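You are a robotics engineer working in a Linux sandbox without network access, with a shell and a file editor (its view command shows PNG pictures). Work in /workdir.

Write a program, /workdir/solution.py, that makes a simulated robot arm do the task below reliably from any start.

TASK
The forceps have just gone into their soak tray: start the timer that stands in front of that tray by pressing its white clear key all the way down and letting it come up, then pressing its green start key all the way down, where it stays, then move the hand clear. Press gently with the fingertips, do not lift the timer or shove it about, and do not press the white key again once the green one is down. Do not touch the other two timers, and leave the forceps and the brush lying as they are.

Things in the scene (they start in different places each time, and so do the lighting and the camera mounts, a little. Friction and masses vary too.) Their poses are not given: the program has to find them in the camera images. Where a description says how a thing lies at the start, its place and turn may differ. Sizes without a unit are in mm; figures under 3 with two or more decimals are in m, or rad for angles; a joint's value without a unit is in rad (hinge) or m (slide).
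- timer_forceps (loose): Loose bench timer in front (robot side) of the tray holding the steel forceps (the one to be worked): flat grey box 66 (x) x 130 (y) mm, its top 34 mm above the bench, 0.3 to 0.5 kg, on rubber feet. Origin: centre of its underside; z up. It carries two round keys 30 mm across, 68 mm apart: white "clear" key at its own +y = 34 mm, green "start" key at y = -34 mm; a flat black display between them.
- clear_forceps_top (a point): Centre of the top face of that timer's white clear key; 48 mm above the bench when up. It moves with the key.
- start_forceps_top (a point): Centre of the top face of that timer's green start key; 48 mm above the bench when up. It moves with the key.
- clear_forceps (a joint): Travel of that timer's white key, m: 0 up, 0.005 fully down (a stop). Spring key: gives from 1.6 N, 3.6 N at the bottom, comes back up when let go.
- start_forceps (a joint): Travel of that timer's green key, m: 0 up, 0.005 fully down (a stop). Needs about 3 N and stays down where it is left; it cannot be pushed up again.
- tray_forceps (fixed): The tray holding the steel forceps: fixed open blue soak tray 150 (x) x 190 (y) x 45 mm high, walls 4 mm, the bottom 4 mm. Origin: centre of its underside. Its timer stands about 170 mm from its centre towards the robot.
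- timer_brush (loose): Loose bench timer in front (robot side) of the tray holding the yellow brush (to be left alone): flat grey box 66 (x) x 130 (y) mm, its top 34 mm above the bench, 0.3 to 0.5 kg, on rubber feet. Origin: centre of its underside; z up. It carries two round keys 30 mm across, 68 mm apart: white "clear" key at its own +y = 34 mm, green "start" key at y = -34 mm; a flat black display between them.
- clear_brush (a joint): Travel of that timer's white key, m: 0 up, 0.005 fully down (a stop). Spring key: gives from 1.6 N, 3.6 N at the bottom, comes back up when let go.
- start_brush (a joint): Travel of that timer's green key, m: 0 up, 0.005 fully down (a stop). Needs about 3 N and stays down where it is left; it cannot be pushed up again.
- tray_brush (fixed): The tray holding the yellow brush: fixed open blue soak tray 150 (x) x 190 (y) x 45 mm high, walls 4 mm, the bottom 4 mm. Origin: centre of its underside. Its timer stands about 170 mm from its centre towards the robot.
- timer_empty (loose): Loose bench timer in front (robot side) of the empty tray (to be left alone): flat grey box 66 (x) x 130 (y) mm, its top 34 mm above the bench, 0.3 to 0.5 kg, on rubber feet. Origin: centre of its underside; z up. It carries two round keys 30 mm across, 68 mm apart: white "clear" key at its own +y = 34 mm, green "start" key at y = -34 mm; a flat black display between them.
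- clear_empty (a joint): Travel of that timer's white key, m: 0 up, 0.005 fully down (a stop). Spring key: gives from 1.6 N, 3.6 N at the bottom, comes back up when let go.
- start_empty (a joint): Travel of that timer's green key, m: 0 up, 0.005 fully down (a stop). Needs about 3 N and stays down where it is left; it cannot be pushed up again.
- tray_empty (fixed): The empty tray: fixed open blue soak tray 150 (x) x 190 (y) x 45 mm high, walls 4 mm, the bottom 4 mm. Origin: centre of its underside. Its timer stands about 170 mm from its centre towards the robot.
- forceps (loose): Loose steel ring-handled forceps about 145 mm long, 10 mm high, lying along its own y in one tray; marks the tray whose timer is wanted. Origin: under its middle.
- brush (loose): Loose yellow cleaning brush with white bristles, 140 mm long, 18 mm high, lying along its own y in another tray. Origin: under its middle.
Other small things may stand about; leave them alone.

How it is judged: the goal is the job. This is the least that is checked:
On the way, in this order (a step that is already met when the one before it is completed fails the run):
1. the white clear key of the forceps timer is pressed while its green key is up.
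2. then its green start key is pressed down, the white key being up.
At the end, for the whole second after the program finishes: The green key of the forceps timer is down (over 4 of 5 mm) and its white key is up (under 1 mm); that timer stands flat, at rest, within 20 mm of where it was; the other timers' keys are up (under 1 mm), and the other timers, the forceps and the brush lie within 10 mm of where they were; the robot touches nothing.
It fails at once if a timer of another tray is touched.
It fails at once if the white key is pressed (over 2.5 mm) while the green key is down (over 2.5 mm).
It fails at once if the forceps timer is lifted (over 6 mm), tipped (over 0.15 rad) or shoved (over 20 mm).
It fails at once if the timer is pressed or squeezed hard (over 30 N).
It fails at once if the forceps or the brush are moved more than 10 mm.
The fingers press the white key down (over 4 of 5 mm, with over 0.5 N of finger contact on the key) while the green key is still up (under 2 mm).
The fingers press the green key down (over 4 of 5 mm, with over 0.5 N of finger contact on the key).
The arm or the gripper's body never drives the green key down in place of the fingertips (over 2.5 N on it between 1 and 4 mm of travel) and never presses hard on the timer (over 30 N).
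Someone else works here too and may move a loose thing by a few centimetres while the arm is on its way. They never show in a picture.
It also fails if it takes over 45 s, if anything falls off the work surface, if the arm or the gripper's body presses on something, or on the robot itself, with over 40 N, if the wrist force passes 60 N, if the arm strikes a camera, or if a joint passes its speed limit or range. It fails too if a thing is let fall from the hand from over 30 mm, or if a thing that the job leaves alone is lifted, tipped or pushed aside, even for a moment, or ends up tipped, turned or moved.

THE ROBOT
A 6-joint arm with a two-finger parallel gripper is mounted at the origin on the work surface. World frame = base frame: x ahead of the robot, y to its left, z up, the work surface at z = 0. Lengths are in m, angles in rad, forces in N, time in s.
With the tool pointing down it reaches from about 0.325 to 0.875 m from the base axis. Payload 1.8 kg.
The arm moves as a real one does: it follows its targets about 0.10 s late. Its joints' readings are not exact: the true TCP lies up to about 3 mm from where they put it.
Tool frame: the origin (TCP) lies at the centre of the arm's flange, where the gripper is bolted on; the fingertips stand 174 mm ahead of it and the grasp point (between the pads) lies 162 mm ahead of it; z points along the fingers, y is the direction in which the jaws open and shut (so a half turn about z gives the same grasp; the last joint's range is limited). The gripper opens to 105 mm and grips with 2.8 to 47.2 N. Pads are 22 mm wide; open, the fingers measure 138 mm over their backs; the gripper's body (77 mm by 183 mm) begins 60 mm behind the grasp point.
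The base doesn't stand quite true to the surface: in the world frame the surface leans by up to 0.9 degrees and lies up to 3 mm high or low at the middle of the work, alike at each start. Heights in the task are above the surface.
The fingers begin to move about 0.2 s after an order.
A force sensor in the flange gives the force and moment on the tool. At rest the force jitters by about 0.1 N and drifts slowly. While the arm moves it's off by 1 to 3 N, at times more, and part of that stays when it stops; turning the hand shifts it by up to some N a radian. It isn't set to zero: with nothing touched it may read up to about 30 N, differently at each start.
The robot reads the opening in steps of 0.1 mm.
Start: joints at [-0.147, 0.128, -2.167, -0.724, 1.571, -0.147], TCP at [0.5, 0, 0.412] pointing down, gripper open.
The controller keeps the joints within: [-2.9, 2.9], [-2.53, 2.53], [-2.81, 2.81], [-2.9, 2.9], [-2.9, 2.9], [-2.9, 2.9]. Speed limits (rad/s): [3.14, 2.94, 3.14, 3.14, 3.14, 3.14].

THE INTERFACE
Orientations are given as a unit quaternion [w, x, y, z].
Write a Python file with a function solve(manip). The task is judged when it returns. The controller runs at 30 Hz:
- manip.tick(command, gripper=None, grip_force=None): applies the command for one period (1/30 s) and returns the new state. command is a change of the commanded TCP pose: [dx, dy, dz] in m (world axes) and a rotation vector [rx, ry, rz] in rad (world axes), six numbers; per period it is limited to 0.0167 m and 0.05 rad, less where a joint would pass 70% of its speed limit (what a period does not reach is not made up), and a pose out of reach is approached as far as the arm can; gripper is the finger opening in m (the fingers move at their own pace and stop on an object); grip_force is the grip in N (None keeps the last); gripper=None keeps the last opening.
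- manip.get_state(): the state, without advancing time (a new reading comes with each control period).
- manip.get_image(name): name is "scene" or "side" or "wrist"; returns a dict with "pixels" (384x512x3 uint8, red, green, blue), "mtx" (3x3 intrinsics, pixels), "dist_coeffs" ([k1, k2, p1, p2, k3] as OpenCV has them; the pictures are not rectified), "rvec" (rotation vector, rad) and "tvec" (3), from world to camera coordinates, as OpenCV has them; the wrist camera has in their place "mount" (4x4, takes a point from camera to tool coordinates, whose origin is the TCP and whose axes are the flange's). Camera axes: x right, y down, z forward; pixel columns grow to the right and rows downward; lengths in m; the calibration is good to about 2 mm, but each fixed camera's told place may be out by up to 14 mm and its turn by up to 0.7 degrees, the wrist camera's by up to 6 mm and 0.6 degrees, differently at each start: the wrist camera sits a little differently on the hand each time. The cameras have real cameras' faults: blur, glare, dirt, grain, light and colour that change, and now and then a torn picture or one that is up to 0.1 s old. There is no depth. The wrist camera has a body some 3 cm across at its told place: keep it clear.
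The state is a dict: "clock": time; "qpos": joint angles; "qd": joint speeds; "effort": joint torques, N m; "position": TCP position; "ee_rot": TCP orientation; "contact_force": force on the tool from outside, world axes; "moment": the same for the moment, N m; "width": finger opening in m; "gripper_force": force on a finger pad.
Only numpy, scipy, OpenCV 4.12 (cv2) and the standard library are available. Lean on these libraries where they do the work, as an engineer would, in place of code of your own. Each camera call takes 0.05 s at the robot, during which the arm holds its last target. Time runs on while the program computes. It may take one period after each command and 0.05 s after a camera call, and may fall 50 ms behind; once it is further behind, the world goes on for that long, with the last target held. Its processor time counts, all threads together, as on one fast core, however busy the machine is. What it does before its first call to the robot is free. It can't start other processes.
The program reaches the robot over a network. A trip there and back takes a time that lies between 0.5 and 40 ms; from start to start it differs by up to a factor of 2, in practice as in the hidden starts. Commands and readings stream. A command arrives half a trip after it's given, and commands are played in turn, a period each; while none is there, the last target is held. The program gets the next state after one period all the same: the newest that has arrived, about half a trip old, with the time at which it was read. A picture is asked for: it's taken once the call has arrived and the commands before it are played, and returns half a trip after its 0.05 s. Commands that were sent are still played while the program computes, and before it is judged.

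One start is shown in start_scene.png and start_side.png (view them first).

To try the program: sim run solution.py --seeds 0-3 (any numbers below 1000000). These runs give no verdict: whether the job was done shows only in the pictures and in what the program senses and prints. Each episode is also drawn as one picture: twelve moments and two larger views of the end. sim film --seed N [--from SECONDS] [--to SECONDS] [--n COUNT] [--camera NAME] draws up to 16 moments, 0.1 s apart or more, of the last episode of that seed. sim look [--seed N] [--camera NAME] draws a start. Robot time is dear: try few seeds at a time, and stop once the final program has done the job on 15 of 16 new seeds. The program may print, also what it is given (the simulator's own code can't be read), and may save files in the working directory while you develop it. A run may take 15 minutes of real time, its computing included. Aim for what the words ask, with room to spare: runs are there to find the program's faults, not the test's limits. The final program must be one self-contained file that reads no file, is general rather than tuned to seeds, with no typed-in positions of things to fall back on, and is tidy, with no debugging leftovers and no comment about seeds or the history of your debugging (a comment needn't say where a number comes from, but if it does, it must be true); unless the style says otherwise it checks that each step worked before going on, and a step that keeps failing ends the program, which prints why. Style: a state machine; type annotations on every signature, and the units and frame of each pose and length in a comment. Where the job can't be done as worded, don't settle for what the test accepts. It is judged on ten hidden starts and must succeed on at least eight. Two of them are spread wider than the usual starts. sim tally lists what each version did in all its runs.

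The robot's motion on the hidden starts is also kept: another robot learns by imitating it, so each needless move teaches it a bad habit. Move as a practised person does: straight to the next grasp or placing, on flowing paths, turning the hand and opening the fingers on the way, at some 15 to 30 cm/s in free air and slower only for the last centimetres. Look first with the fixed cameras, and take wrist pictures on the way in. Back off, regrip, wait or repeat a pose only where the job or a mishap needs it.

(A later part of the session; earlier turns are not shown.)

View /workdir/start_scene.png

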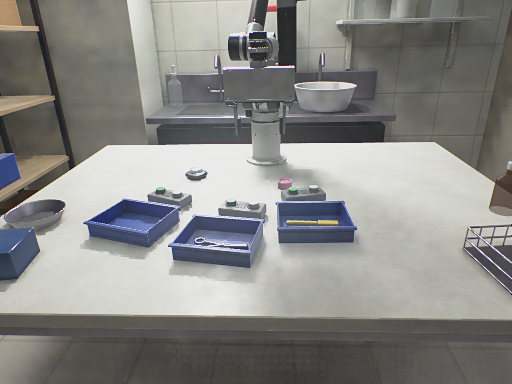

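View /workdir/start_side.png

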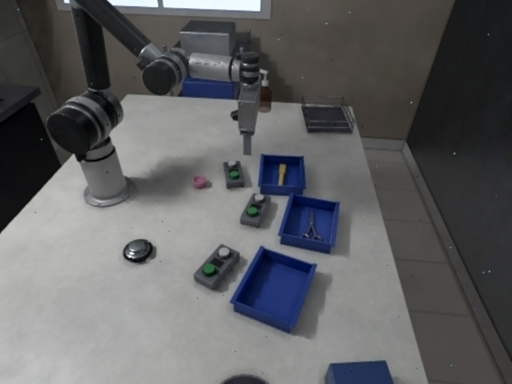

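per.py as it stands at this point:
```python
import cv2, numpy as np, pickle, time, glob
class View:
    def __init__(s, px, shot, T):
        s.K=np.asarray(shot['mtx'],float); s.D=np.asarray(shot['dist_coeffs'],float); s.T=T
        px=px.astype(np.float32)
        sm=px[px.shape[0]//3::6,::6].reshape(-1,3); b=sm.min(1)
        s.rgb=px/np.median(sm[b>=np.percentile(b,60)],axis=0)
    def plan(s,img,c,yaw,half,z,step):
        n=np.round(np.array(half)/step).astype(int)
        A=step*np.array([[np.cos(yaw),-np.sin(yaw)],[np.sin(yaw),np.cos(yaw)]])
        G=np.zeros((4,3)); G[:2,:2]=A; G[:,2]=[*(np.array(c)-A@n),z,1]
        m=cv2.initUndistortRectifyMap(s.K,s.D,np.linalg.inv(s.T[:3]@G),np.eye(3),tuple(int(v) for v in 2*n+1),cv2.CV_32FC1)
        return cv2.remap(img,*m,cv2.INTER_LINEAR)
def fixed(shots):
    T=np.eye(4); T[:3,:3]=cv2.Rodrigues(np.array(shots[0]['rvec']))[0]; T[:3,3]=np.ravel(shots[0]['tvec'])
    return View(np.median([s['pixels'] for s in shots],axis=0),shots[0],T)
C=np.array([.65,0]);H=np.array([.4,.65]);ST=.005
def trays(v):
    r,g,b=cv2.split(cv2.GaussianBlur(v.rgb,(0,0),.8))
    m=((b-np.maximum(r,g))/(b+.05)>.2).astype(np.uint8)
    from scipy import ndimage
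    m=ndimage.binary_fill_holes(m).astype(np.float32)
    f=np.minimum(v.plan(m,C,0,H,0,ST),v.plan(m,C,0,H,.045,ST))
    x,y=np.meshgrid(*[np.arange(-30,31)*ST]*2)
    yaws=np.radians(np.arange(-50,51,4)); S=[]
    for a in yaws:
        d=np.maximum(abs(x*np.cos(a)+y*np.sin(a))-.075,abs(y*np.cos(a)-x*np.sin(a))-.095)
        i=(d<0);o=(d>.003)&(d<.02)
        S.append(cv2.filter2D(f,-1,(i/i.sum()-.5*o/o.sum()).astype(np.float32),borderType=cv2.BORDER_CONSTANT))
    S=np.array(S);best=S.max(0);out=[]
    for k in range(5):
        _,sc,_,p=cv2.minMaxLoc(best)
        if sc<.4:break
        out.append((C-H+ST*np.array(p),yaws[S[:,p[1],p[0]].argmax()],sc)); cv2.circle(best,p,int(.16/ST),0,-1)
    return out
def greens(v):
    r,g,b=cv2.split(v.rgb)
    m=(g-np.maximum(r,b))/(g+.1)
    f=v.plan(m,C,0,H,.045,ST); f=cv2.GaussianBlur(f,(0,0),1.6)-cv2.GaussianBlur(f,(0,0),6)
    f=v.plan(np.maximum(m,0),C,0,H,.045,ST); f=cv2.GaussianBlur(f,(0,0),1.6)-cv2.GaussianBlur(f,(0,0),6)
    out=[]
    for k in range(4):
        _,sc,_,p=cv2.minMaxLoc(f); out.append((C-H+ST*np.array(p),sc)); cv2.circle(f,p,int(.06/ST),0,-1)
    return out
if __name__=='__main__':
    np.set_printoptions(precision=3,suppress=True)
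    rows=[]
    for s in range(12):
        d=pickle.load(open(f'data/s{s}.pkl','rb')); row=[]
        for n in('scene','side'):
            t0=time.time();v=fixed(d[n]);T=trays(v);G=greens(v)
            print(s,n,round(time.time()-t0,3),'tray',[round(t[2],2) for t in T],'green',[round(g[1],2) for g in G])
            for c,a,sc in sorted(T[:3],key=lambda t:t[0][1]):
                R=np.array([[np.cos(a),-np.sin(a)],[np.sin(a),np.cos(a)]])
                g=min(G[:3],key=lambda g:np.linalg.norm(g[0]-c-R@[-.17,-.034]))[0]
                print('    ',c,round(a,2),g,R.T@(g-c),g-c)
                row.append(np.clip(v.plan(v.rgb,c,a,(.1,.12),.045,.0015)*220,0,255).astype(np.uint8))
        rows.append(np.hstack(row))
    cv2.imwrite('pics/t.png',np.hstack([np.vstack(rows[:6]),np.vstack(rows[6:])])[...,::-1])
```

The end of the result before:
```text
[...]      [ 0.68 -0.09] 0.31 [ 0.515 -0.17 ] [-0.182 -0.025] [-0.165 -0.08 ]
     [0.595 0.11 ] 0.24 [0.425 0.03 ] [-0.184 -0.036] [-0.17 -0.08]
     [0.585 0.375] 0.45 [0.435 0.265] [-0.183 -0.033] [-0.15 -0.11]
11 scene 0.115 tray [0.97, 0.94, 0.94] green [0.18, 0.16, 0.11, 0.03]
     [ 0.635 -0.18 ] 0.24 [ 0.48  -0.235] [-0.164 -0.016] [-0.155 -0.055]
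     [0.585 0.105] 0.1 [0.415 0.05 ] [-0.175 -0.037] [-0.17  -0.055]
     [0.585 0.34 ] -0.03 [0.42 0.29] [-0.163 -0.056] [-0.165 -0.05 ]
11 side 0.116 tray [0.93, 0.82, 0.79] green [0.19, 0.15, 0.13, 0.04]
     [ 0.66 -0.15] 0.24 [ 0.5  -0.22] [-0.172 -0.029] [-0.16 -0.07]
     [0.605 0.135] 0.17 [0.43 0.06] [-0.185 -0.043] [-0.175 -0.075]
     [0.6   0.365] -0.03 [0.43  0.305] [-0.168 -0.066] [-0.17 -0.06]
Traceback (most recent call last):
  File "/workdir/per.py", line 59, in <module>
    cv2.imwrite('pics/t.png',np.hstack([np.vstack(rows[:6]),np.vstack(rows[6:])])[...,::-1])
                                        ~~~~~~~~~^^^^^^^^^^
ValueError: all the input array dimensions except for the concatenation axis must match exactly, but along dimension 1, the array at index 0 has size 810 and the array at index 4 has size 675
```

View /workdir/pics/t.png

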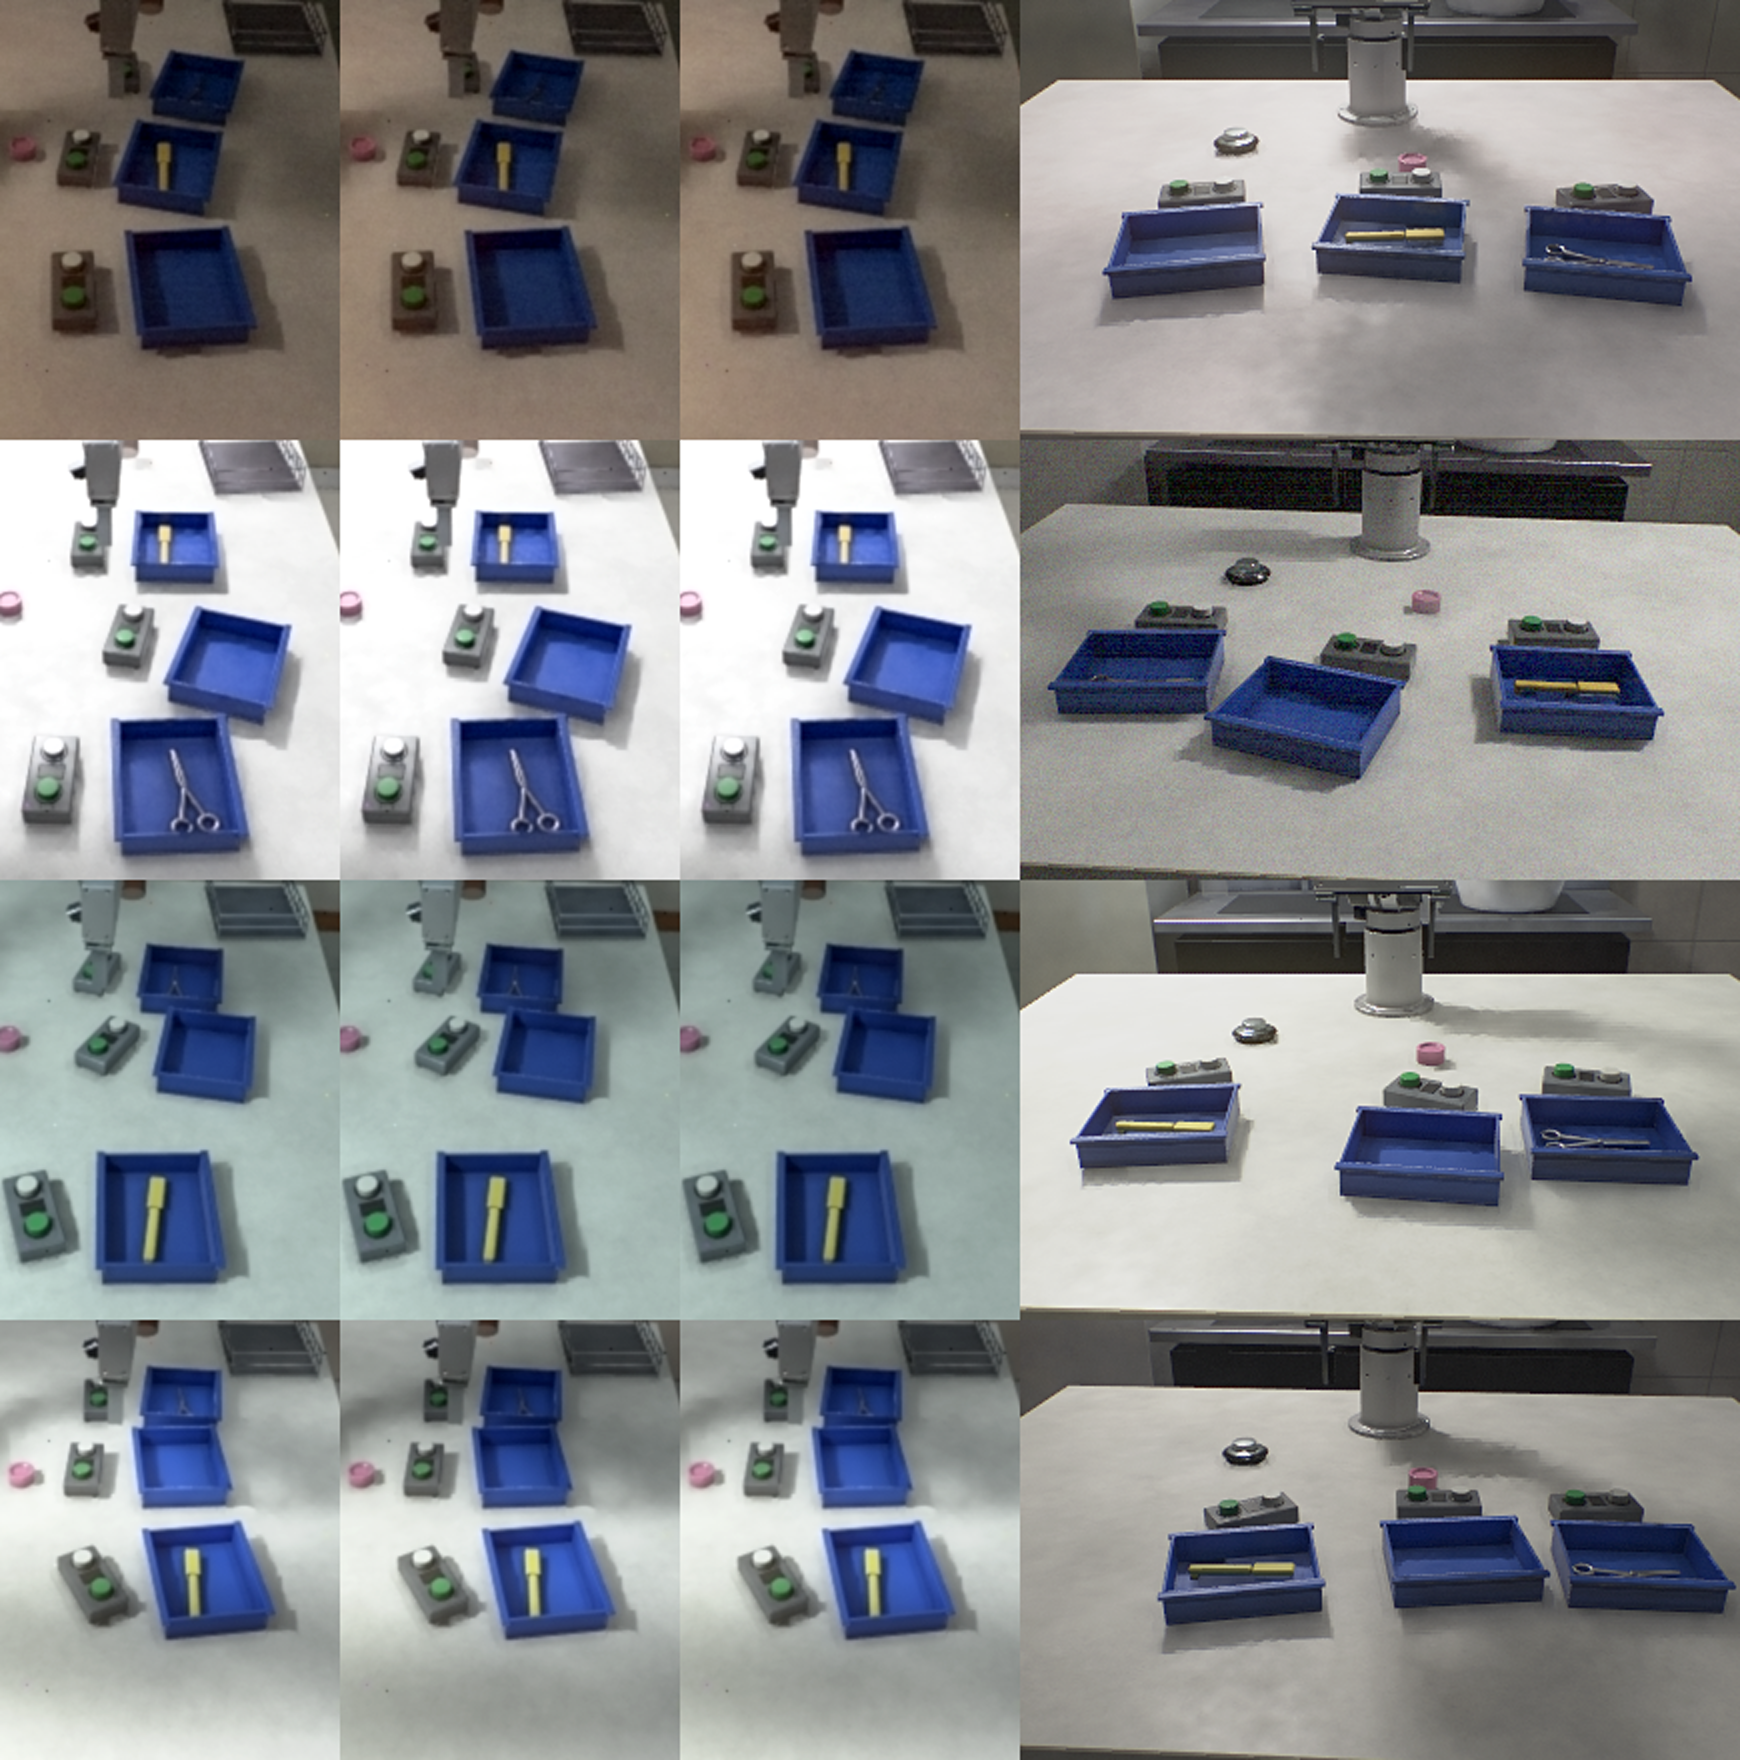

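```bash
cd /workdir; python3 - <<'E'
t=open('per.py').read()
t=t.replace("m=((b-np.maximum(r,g))/(b+.05)>.2).astype(np.uint8)","""k=(b-(r+g)/2)/(np.maximum(b,(r+g)/2)+.05)
    m=cv2.morphologyEx(((k>.17)|(k<-.25)).astype(np.uint8),cv2.MORPH_CLOSE,np.ones((3,3),np.uint8))""")
t=t[:t.index("if __name__")]+'''
def contents(v,c,a):
    r,g,b=cv2.split(cv2.GaussianBlur(v.rgb,(0,0),.7))
    k=np.log(((r+g)/2+.03)/(b+.03))
    p=v.plan(k,c,a,(.062,.082),.045,.002)
    yellow=(p>.2).mean()
    th=cv2.morphologyEx(p,cv2.MORPH_TOPHAT,np.ones((1,15),np.uint8))
    th=cv2.blur(th,(1,7))
    return yellow,np.mean(np.sort(th.ravel())[-150:]),p,th
if __name__=='__main__':
    np.set_printoptions(precision=3,suppress=True)
    rows=[]
    for s in range(12):
        d=pickle.load(open(f'data/s{s}.pkl','rb')); row=[]
        for n in('scene','side'):
            v=fixed(d[n]);T=trays(v);o=[]
            for c,a,sc in sorted(T[:3],key=lambda t:t[0][1]):
                y,f,p,th=contents(v,c,a);o.append([y,f])
                row.append(np.clip(v.plan(v.rgb,c,a,(.1,.12),.045,.002)*220,0,255).astype(np.uint8))
                for q in (p*100+150,th*500):
                    row.append(np.pad(np.clip(q,0,255).astype(np.uint8),((19,19),(2,2)))[...,None].repeat(3,2))
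            print(s,n,[round(t[2],2) for t in T],np.array(o).T[0],np.array(o).T[1])
        rows.append(np.hstack(row))
    cv2.imwrite('pics/t.png',np.vstack(rows)[...,::-1])
'''
open('per.py','w').write(t)
E
python3 per.py
```

View /workdir/pics/t.png

```text
0 scene [0.9, 0.89, 0.88] [0.    0.109 0.   ] [0.527 0.412 0.071]
0 side [0.91, 0.9, 0.89] [0.    0.071 0.   ] [0.604 0.82  0.529]
1 scene [0.96, 0.92, 0.89] [0.011 0.    0.   ] [0.828 0.402 0.14 ]
1 side [0.86, 0.86, 0.81] [0.081 0.    0.   ] [1.109 0.427 0.239]
2 scene [0.96, 0.95, 0.85, 0.41] [0.    0.142 0.007] [0.393 0.879 0.215]
2 side [0.94, 0.92, 0.91] [0.    0.001 0.   ] [0.086 0.295 0.645]
3 scene [0.97, 0.97, 0.93] [0.076 0.    0.   ] [1.025 0.326 0.189]
3 side [0.87, 0.82, 0.76] [0.091 0.    0.   ] [0.9   0.581 0.211]
4 scene [0.94, 0.94, 0.92] [0.    0.133 0.   ] [0.065 0.439 0.283]
4 side [0.88, 0.78, 0.77] [0.    0.077 0.   ] [0.288 0.859 0.2  ]
5 scene [0.93, 0.91, 0.9] [0.    0.    0.144] [0.316 0.217 0.864]
5 side [0.92, 0.87, 0.86] [0.    0.    0.028] [0.424 0.058 0.559]
6 scene [0.97, 0.94, 0.93] [0.    0.    0.105] [0.332 0.121 0.685]
6 side [0.92, 0.81, 0.81] [0.    0.    0.048] [0.613 0.262 0.549]
7 scene [0.93, 0.92, 0.92] [0.    0.121 0.   ] [0.443 0.576 0.054]
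7 side [0.92, 0.88, 0.84] [0.    0.065 0.   ] [0.528 0.718 0.131]
8 scene [0.96, 0.92, 0.9] [0.107 0.    0.   ] [0.503 0.256 0.45 ]
8 side [0.89, 0.84, 0.81] [0.098 0.    0.   ] [1.047 0.088 0.258]
9 scene [0.96, 0.95, 0.94] [0.    0.134 0.   ] [0.382 0.841 0.381]
9 side [0.94, 0.92, 0.9] [0.    0.045 0.   ] [0.364 0.631 0.181]
10 scene [0.95, 0.93, 0.93] [0.    0.079 0.   ] [0.423 0.785 0.185]
10 side [0.86, 0.84, 0.74] [0.   0.05 0.  ] [0.497 0.584 0.089]
11 scene [0.94, 0.93, 0.93] [0.116 0.    0.   ] [0.562 0.345 0.451]
11 side [0.89, 0.78, 0.75] [0.076 0.    0.   ] [0.862 0.243 0.49 ]
```

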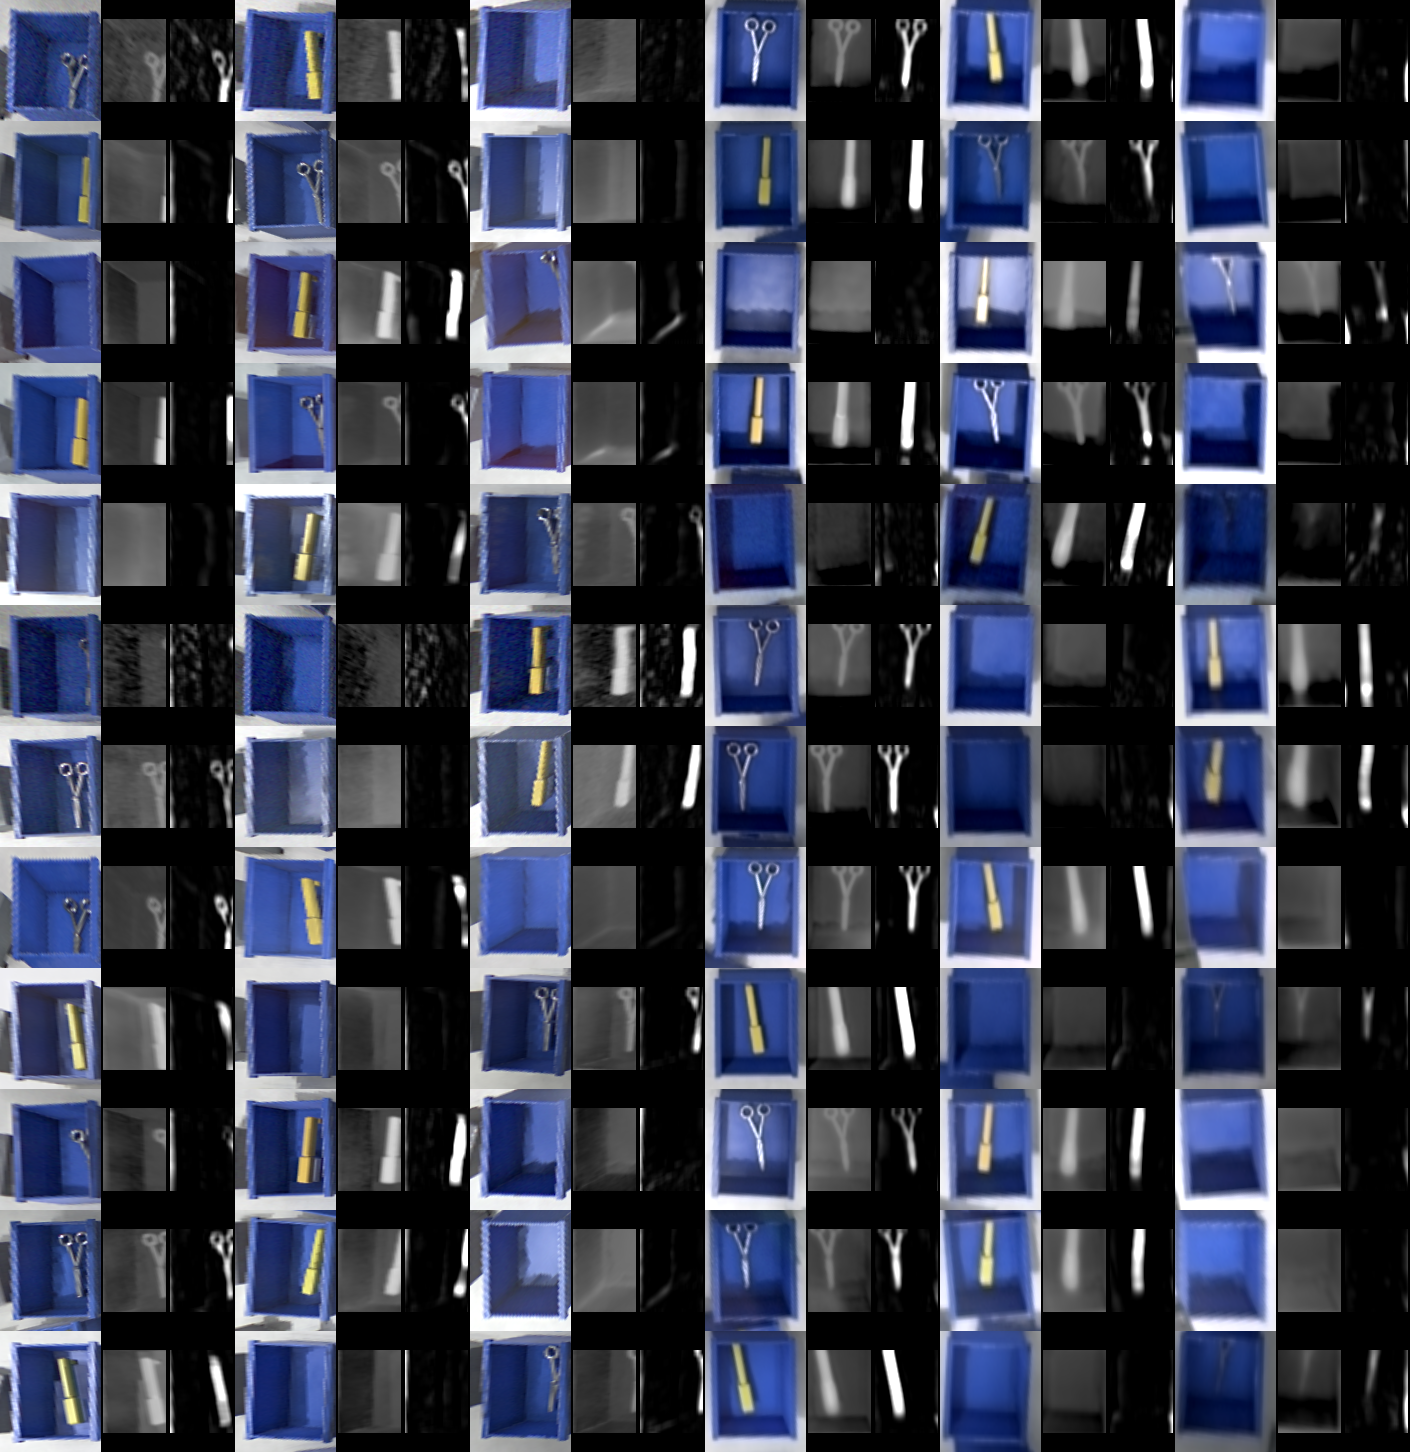

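```bash
cd /workdir; python3 - <<'E'
t=open('per.py').read()
a=t.index("def contents"); b=t.index("if __name__")
t=t[:a]+'''
def contents(v,c,a):
    r,g,b=cv2.split(cv2.GaussianBlur(v.rgb,(0,0),.7))
    k=np.log(((r+g)/2+.08)/(b+.08))
    p=v.plan(k,c,a,(.1,.12),.01,.002)
    x,y=np.meshgrid(np.arange(-50,51)*.002,np.arange(-60,61)*.002)
    eye=np.linalg.inv(v.T)[:3,3]; R=np.array([[np.cos(a),-np.sin(a)],[np.sin(a),np.cos(a)]])
    e=R.T@(eye[:2]-c); f=.035/(eye[2]-.01)
    vis=(abs(x+(e[0]-x)*f)<.071)&(abs(y+(e[1]-y)*f)<.09)&(abs(x)<.048)&(abs(y)<.075)
    yellow=np.percentile(p[vis],97)-np.median(p[vis])
    yellow=np.percentile(p[vis],97)
    th=cv2.morphologyEx(cv2.blur(p,(1,5)),cv2.MORPH_TOPHAT,np.ones((1,17),np.uint8))
    th=(cv2.blur(th,(1,5))-np.median(th[vis]))*vis
    return yellow,np.mean(np.sort(th.ravel())[-120:]),p,th
'''+t[b:].replace("((19,19),(2,2))","((0,0),(2,2))")
open('per.py','w').write(t)
E
python3 per.py
cat > probe.py <<'E'
import pickle, numpy as np
def solve(manip):
    s=manip.get_state(); p=np.array(s['position']); out=[]; log=[]
    def go(q,n):
        nonlocal p
        p0=p.copy()
        for i in range(1,n+1):
            u=i/n; t=p0+(np.array(q)-p0)*(3*u*u-2*u**3); s=manip.tick([*(t-p),0,0,0],gripper=0.0,grip_force=15); p=t; log.append((p.copy(),s))
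    for q,n in (((.43,-.24,.30),45),((.43,-.24,.26),15),((.43,-.24,.24),10),((.425,-.305,.24),20)):
        go(q,n); go(q,6); out.append((manip.get_image('wrist'),manip.get_state()))
    pickle.dump((out,log),open('probe.pkl','wb'))
E
sim run probe.py --seeds 0; python3 -c "
import pickle,cv2,numpy as np
o,l=pickle.load(open('probe.pkl','rb'));im=[a['pixels'][...,::-1] for a,b in o]
cv2.imwrite('pics/p.png',cv2.resize(np.vstack([np.hstack(im[:2]),np.hstack(im[2:])]),None,fx=1.8,fy=1.8))
np.set_printoptions(precision=4,suppress=True)
for p,s in l[::3]: print(s['clock'],p,s['position']-p,s['contact_force'].round(2),s['width'])"
```

View /workdir/pics/p.png

```text
0 scene [0.9, 0.89, 0.88] [-0.135  0.626 -0.436] [0.489 0.865 0.042]
0 side [0.91, 0.9, 0.89] [-0.189  0.372 -0.603] [0.554 0.806 0.044]
1 scene [0.96, 0.92, 0.89] [ 0.577 -0.088 -0.304] [1.01  0.431 0.06 ]
1 side [0.86, 0.86, 0.81] [ 0.469 -0.34  -0.672] [1.046 0.394 0.054]
2 scene [0.96, 0.95, 0.85, 0.41] [-0.642  0.659 -0.09 ] [0.018 0.876 0.24 ]
2 side [0.94, 0.92, 0.91] [-0.307  0.168 -0.208] [0.042 0.318 0.217]
3 scene [0.97, 0.97, 0.93] [ 0.64  -0.178 -0.438] [1.06  0.427 0.03 ]
3 side [0.87, 0.82, 0.76] [ 0.424 -0.226 -0.589] [0.88  0.501 0.06 ]
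4 scene [0.94, 0.94, 0.92] [-0.331  0.379 -0.138] [0.026 0.407 0.318]
4 side [0.88, 0.78, 0.77] [-0.835  0.397 -0.758] [0.06  0.762 0.185]
5 scene [0.93, 0.91, 0.9] [-0.354 -0.687  0.594] [0.215 0.049 0.747]
5 side [0.92, 0.87, 0.86] [-0.201 -0.597  0.234] [0.388 0.057 0.522]
6 scene [0.97, 0.94, 0.93] [-0.063 -0.207  0.476] [0.351 0.039 0.704]
6 side [0.92, 0.81, 0.81] [-0.229 -0.757  0.305] [0.528 0.031 0.499]
7 scene [0.93, 0.92, 0.92] [-0.121  0.568 -0.61 ] [0.592 0.64  0.027]
7 side [0.92, 0.88, 0.84] [-0.181  0.347 -0.568] [0.507 0.732 0.002]
8 scene [0.96, 0.92, 0.9] [ 0.434 -0.54  -0.142] [0.444 0.043 0.408]
8 side [0.89, 0.84, 0.81] [ 0.458 -0.748 -0.524] [1.002 0.047 0.246]
9 scene [0.96, 0.95, 0.94] [-0.161  0.612 -0.517] [0.231 0.909 0.028]
9 side [0.94, 0.92, 0.9] [-0.177  0.302 -0.519] [0.347 0.648 0.007]
10 scene [0.95, 0.93, 0.93] [-0.138  0.522 -0.326] [0.45  0.914 0.03 ]
10 side [0.86, 0.84, 0.74] [-0.291  0.316 -0.607] [0.461 0.625 0.012]
11 scene [0.94, 0.93, 0.93] [ 0.38 -0.58 -0.15] [0.52  0.041 0.457]
11 side [0.89, 0.78, 0.75] [ 0.378 -0.725 -0.576] [0.851 0.037 0.211]
seed 0: ran (5.35 s)
  peaks (forces smoothed over 0.04 s; joint_speed as a share of its limit): {'wrist_N': 1.01, 'joint_speed': 0.17}
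seed 0 drawn, picture: /workdir/pics/film_15_0.png
1 run
0.0333 [ 0.4997 -0.0003  0.4114] [0.0001 0.0004 0.0002] [  6.88  12.63 -20.98] 0.105376
0.1333 [ 0.4982 -0.0053  0.4091] [0.0016 0.0054 0.0025] [  6.34  12.29 -20.69] 0.105376
0.2333 [ 0.4953 -0.0156  0.4043] [0.0046 0.0121 0.0083] [  6.07  13.37 -20.84] 0.104044
0.3333 [ 0.491  -0.0303  0.3975] [0.0055 0.0164 0.0125] [  6.17  13.62 -20.54] 0.08924399999999999
0.4333 [ 0.4857 -0.0485  0.389 ] [0.0057 0.0194 0.0141] [  6.27  12.92 -20.46] 0.07059599999999999
0.5333 [ 0.4796 -0.0694  0.3793] [0.0066 0.0219 0.0152] [  6.44  13.97 -21.69] 0.051651999999999997
0.6333 [ 0.473  -0.0922  0.3687] [0.0074 0.0238 0.016 ] [  6.27  13.82 -21.26] 0.03256
0.7333 [ 0.4661 -0.116   0.3577] [0.0078 0.0249 0.0166] [  6.03  12.84 -21.06] 0.013319999999999999
0.8333 [ 0.4591 -0.1399  0.3465] [0.008  0.025  0.0166] [  5.53  12.61 -20.26] 0.0017759999999999998
0.9333 [ 0.4524 -0.1631  0.3357] [0.0079 0.0242 0.0162] [  6.28  12.72 -21.99] 0.00044399999999999995
1.0333 [ 0.4461 -0.1848  0.3257] [0.0075 0.0226 0.0152] [  6.66  13.42 -20.18] 0.00044399999999999995
1.1333 [ 0.4405 -0.204   0.3167] [0.0068 0.02   0.0138] [  6.89  13.39 -21.21] 0.00044399999999999995
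1.2333 [ 0.4358 -0.2199  0.3093] [0.0058 0.0165 0.0119] [  6.48  12.54 -21.26] 0.00044399999999999995
1.3333 [ 0.4324 -0.2318  0.3038] [0.0041 0.0125 0.009 ] [  5.76  12.8  -21.08] 0.00044399999999999995
1.4333 [ 0.4304 -0.2386  0.3006] [0.0018 0.0078 0.0051] [  6.58  11.96 -20.87] 0.00044399999999999995
1.5333 [ 0.43 -0.24  0.3 ] [-0.0005  0.0026  0.0008] [  5.91  12.67 -21.  ] 0.00044399999999999995
1.6333 [ 0.43 -0.24  0.3 ] [-0.0012  0.0009 -0.0006] [  6.48  12.68 -20.69] 0.00044399999999999995
1.7917 [ 0.43   -0.24    0.2995] [-0.0008  0.0005  0.0006] [  6.47  13.31 -21.31] 0.00044399999999999995
1.8917 [ 0.43  -0.24   0.293] [-0.0003  0.0002  0.0079] [  6.67  13.29 -20.8 ] 0.00044399999999999995
1.9917 [ 0.43  -0.24   0.282] [ 0.0009 -0.0007  0.0157] [  6.43  13.24 -20.28] 0.00044399999999999995
2.0917 [ 0.43   -0.24    0.2704] [ 0.0026 -0.002   0.0179] [  6.73  12.42 -20.63] 0.00044399999999999995
2.1917 [ 0.43   -0.24    0.2619] [ 0.0029 -0.0023  0.0135] [  6.05  12.42 -20.97] 0.00044399999999999995
2.2917 [ 0.43 -0.24  0.26] [ 0.0026 -0.0021  0.0049] [  6.47  13.12 -21.12] 0.00044399999999999995
2.3917 [ 0.43 -0.24  0.26] [ 0.0017 -0.0013  0.0006] [  6.45  12.36 -22.01] 0.00044399999999999995
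2.5583 [ 0.43   -0.24    0.2594] [ 0.0008 -0.0007  0.0007] [  6.72  12.38 -20.58] 0.00044399999999999995
2.6583 [ 0.43  -0.24   0.253] [ 0.0006 -0.0005  0.0078] [  6.53  12.68 -20.71] 0.00044399999999999995
2.7583 [ 0.43   -0.24    0.2443] [ 0.0007 -0.0006  0.0144] [  6.85  13.01 -20.35] 0.00044399999999999995
2.8583 [ 0.43 -0.24  0.24] [ 0.0005 -0.0004  0.0083] [  6.31  12.39 -20.45] 0.00044399999999999995
2.9583 [ 0.43 -0.24  0.24] [-0.0001  0.     -0.0008] [  6.42  12.85 -21.18] 0.00044399999999999995
3.0583 [ 0.43 -0.24  0.24] [-0.0001  0.     -0.0016] [  6.9  12.5 -20.8] 0.00044399999999999995
3.2167 [ 0.4297 -0.2439  0.24  ] [ 0.0003  0.004  -0.0015] [  6.96  12.58 -20.57] 0.00044399999999999995
3.3167 [ 0.4289 -0.254   0.24  ] [-0.0002  0.0119 -0.0015] [  6.51  13.05 -21.2 ] 0.00044399999999999995
3.4167 [ 0.4279 -0.2676  0.24  ] [-0.0001  0.016  -0.0002] [  5.89  13.37 -21.09] 0.00044399999999999995
3.5167 [ 0.4268 -0.2821  0.24  ] [0.0007 0.0158 0.0023] [  6.57  13.4  -21.73] 0.00044399999999999995
3.6167 [ 0.4258 -0.2948  0.24  ] [0.0009 0.0131 0.0043] [  6.18  12.44 -21.52] 0.00044399999999999995
3.7167 [ 0.4251 -0.3032  0.24  ] [0.0005 0.0083 0.0035] [  6.25  12.58 -21.32] 0.00044399999999999995
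3.8167 [ 0.425 -0.305  0.24 ] [-0.0001  0.0018  0.0019] [  7.17  12.38 -20.89] 0.00044399999999999995
3.9167 [ 0.425 -0.305  0.24 ] [-0.0003 -0.0004  0.0011] [  6.36  12.88 -21.36] 0.00044399999999999995
```

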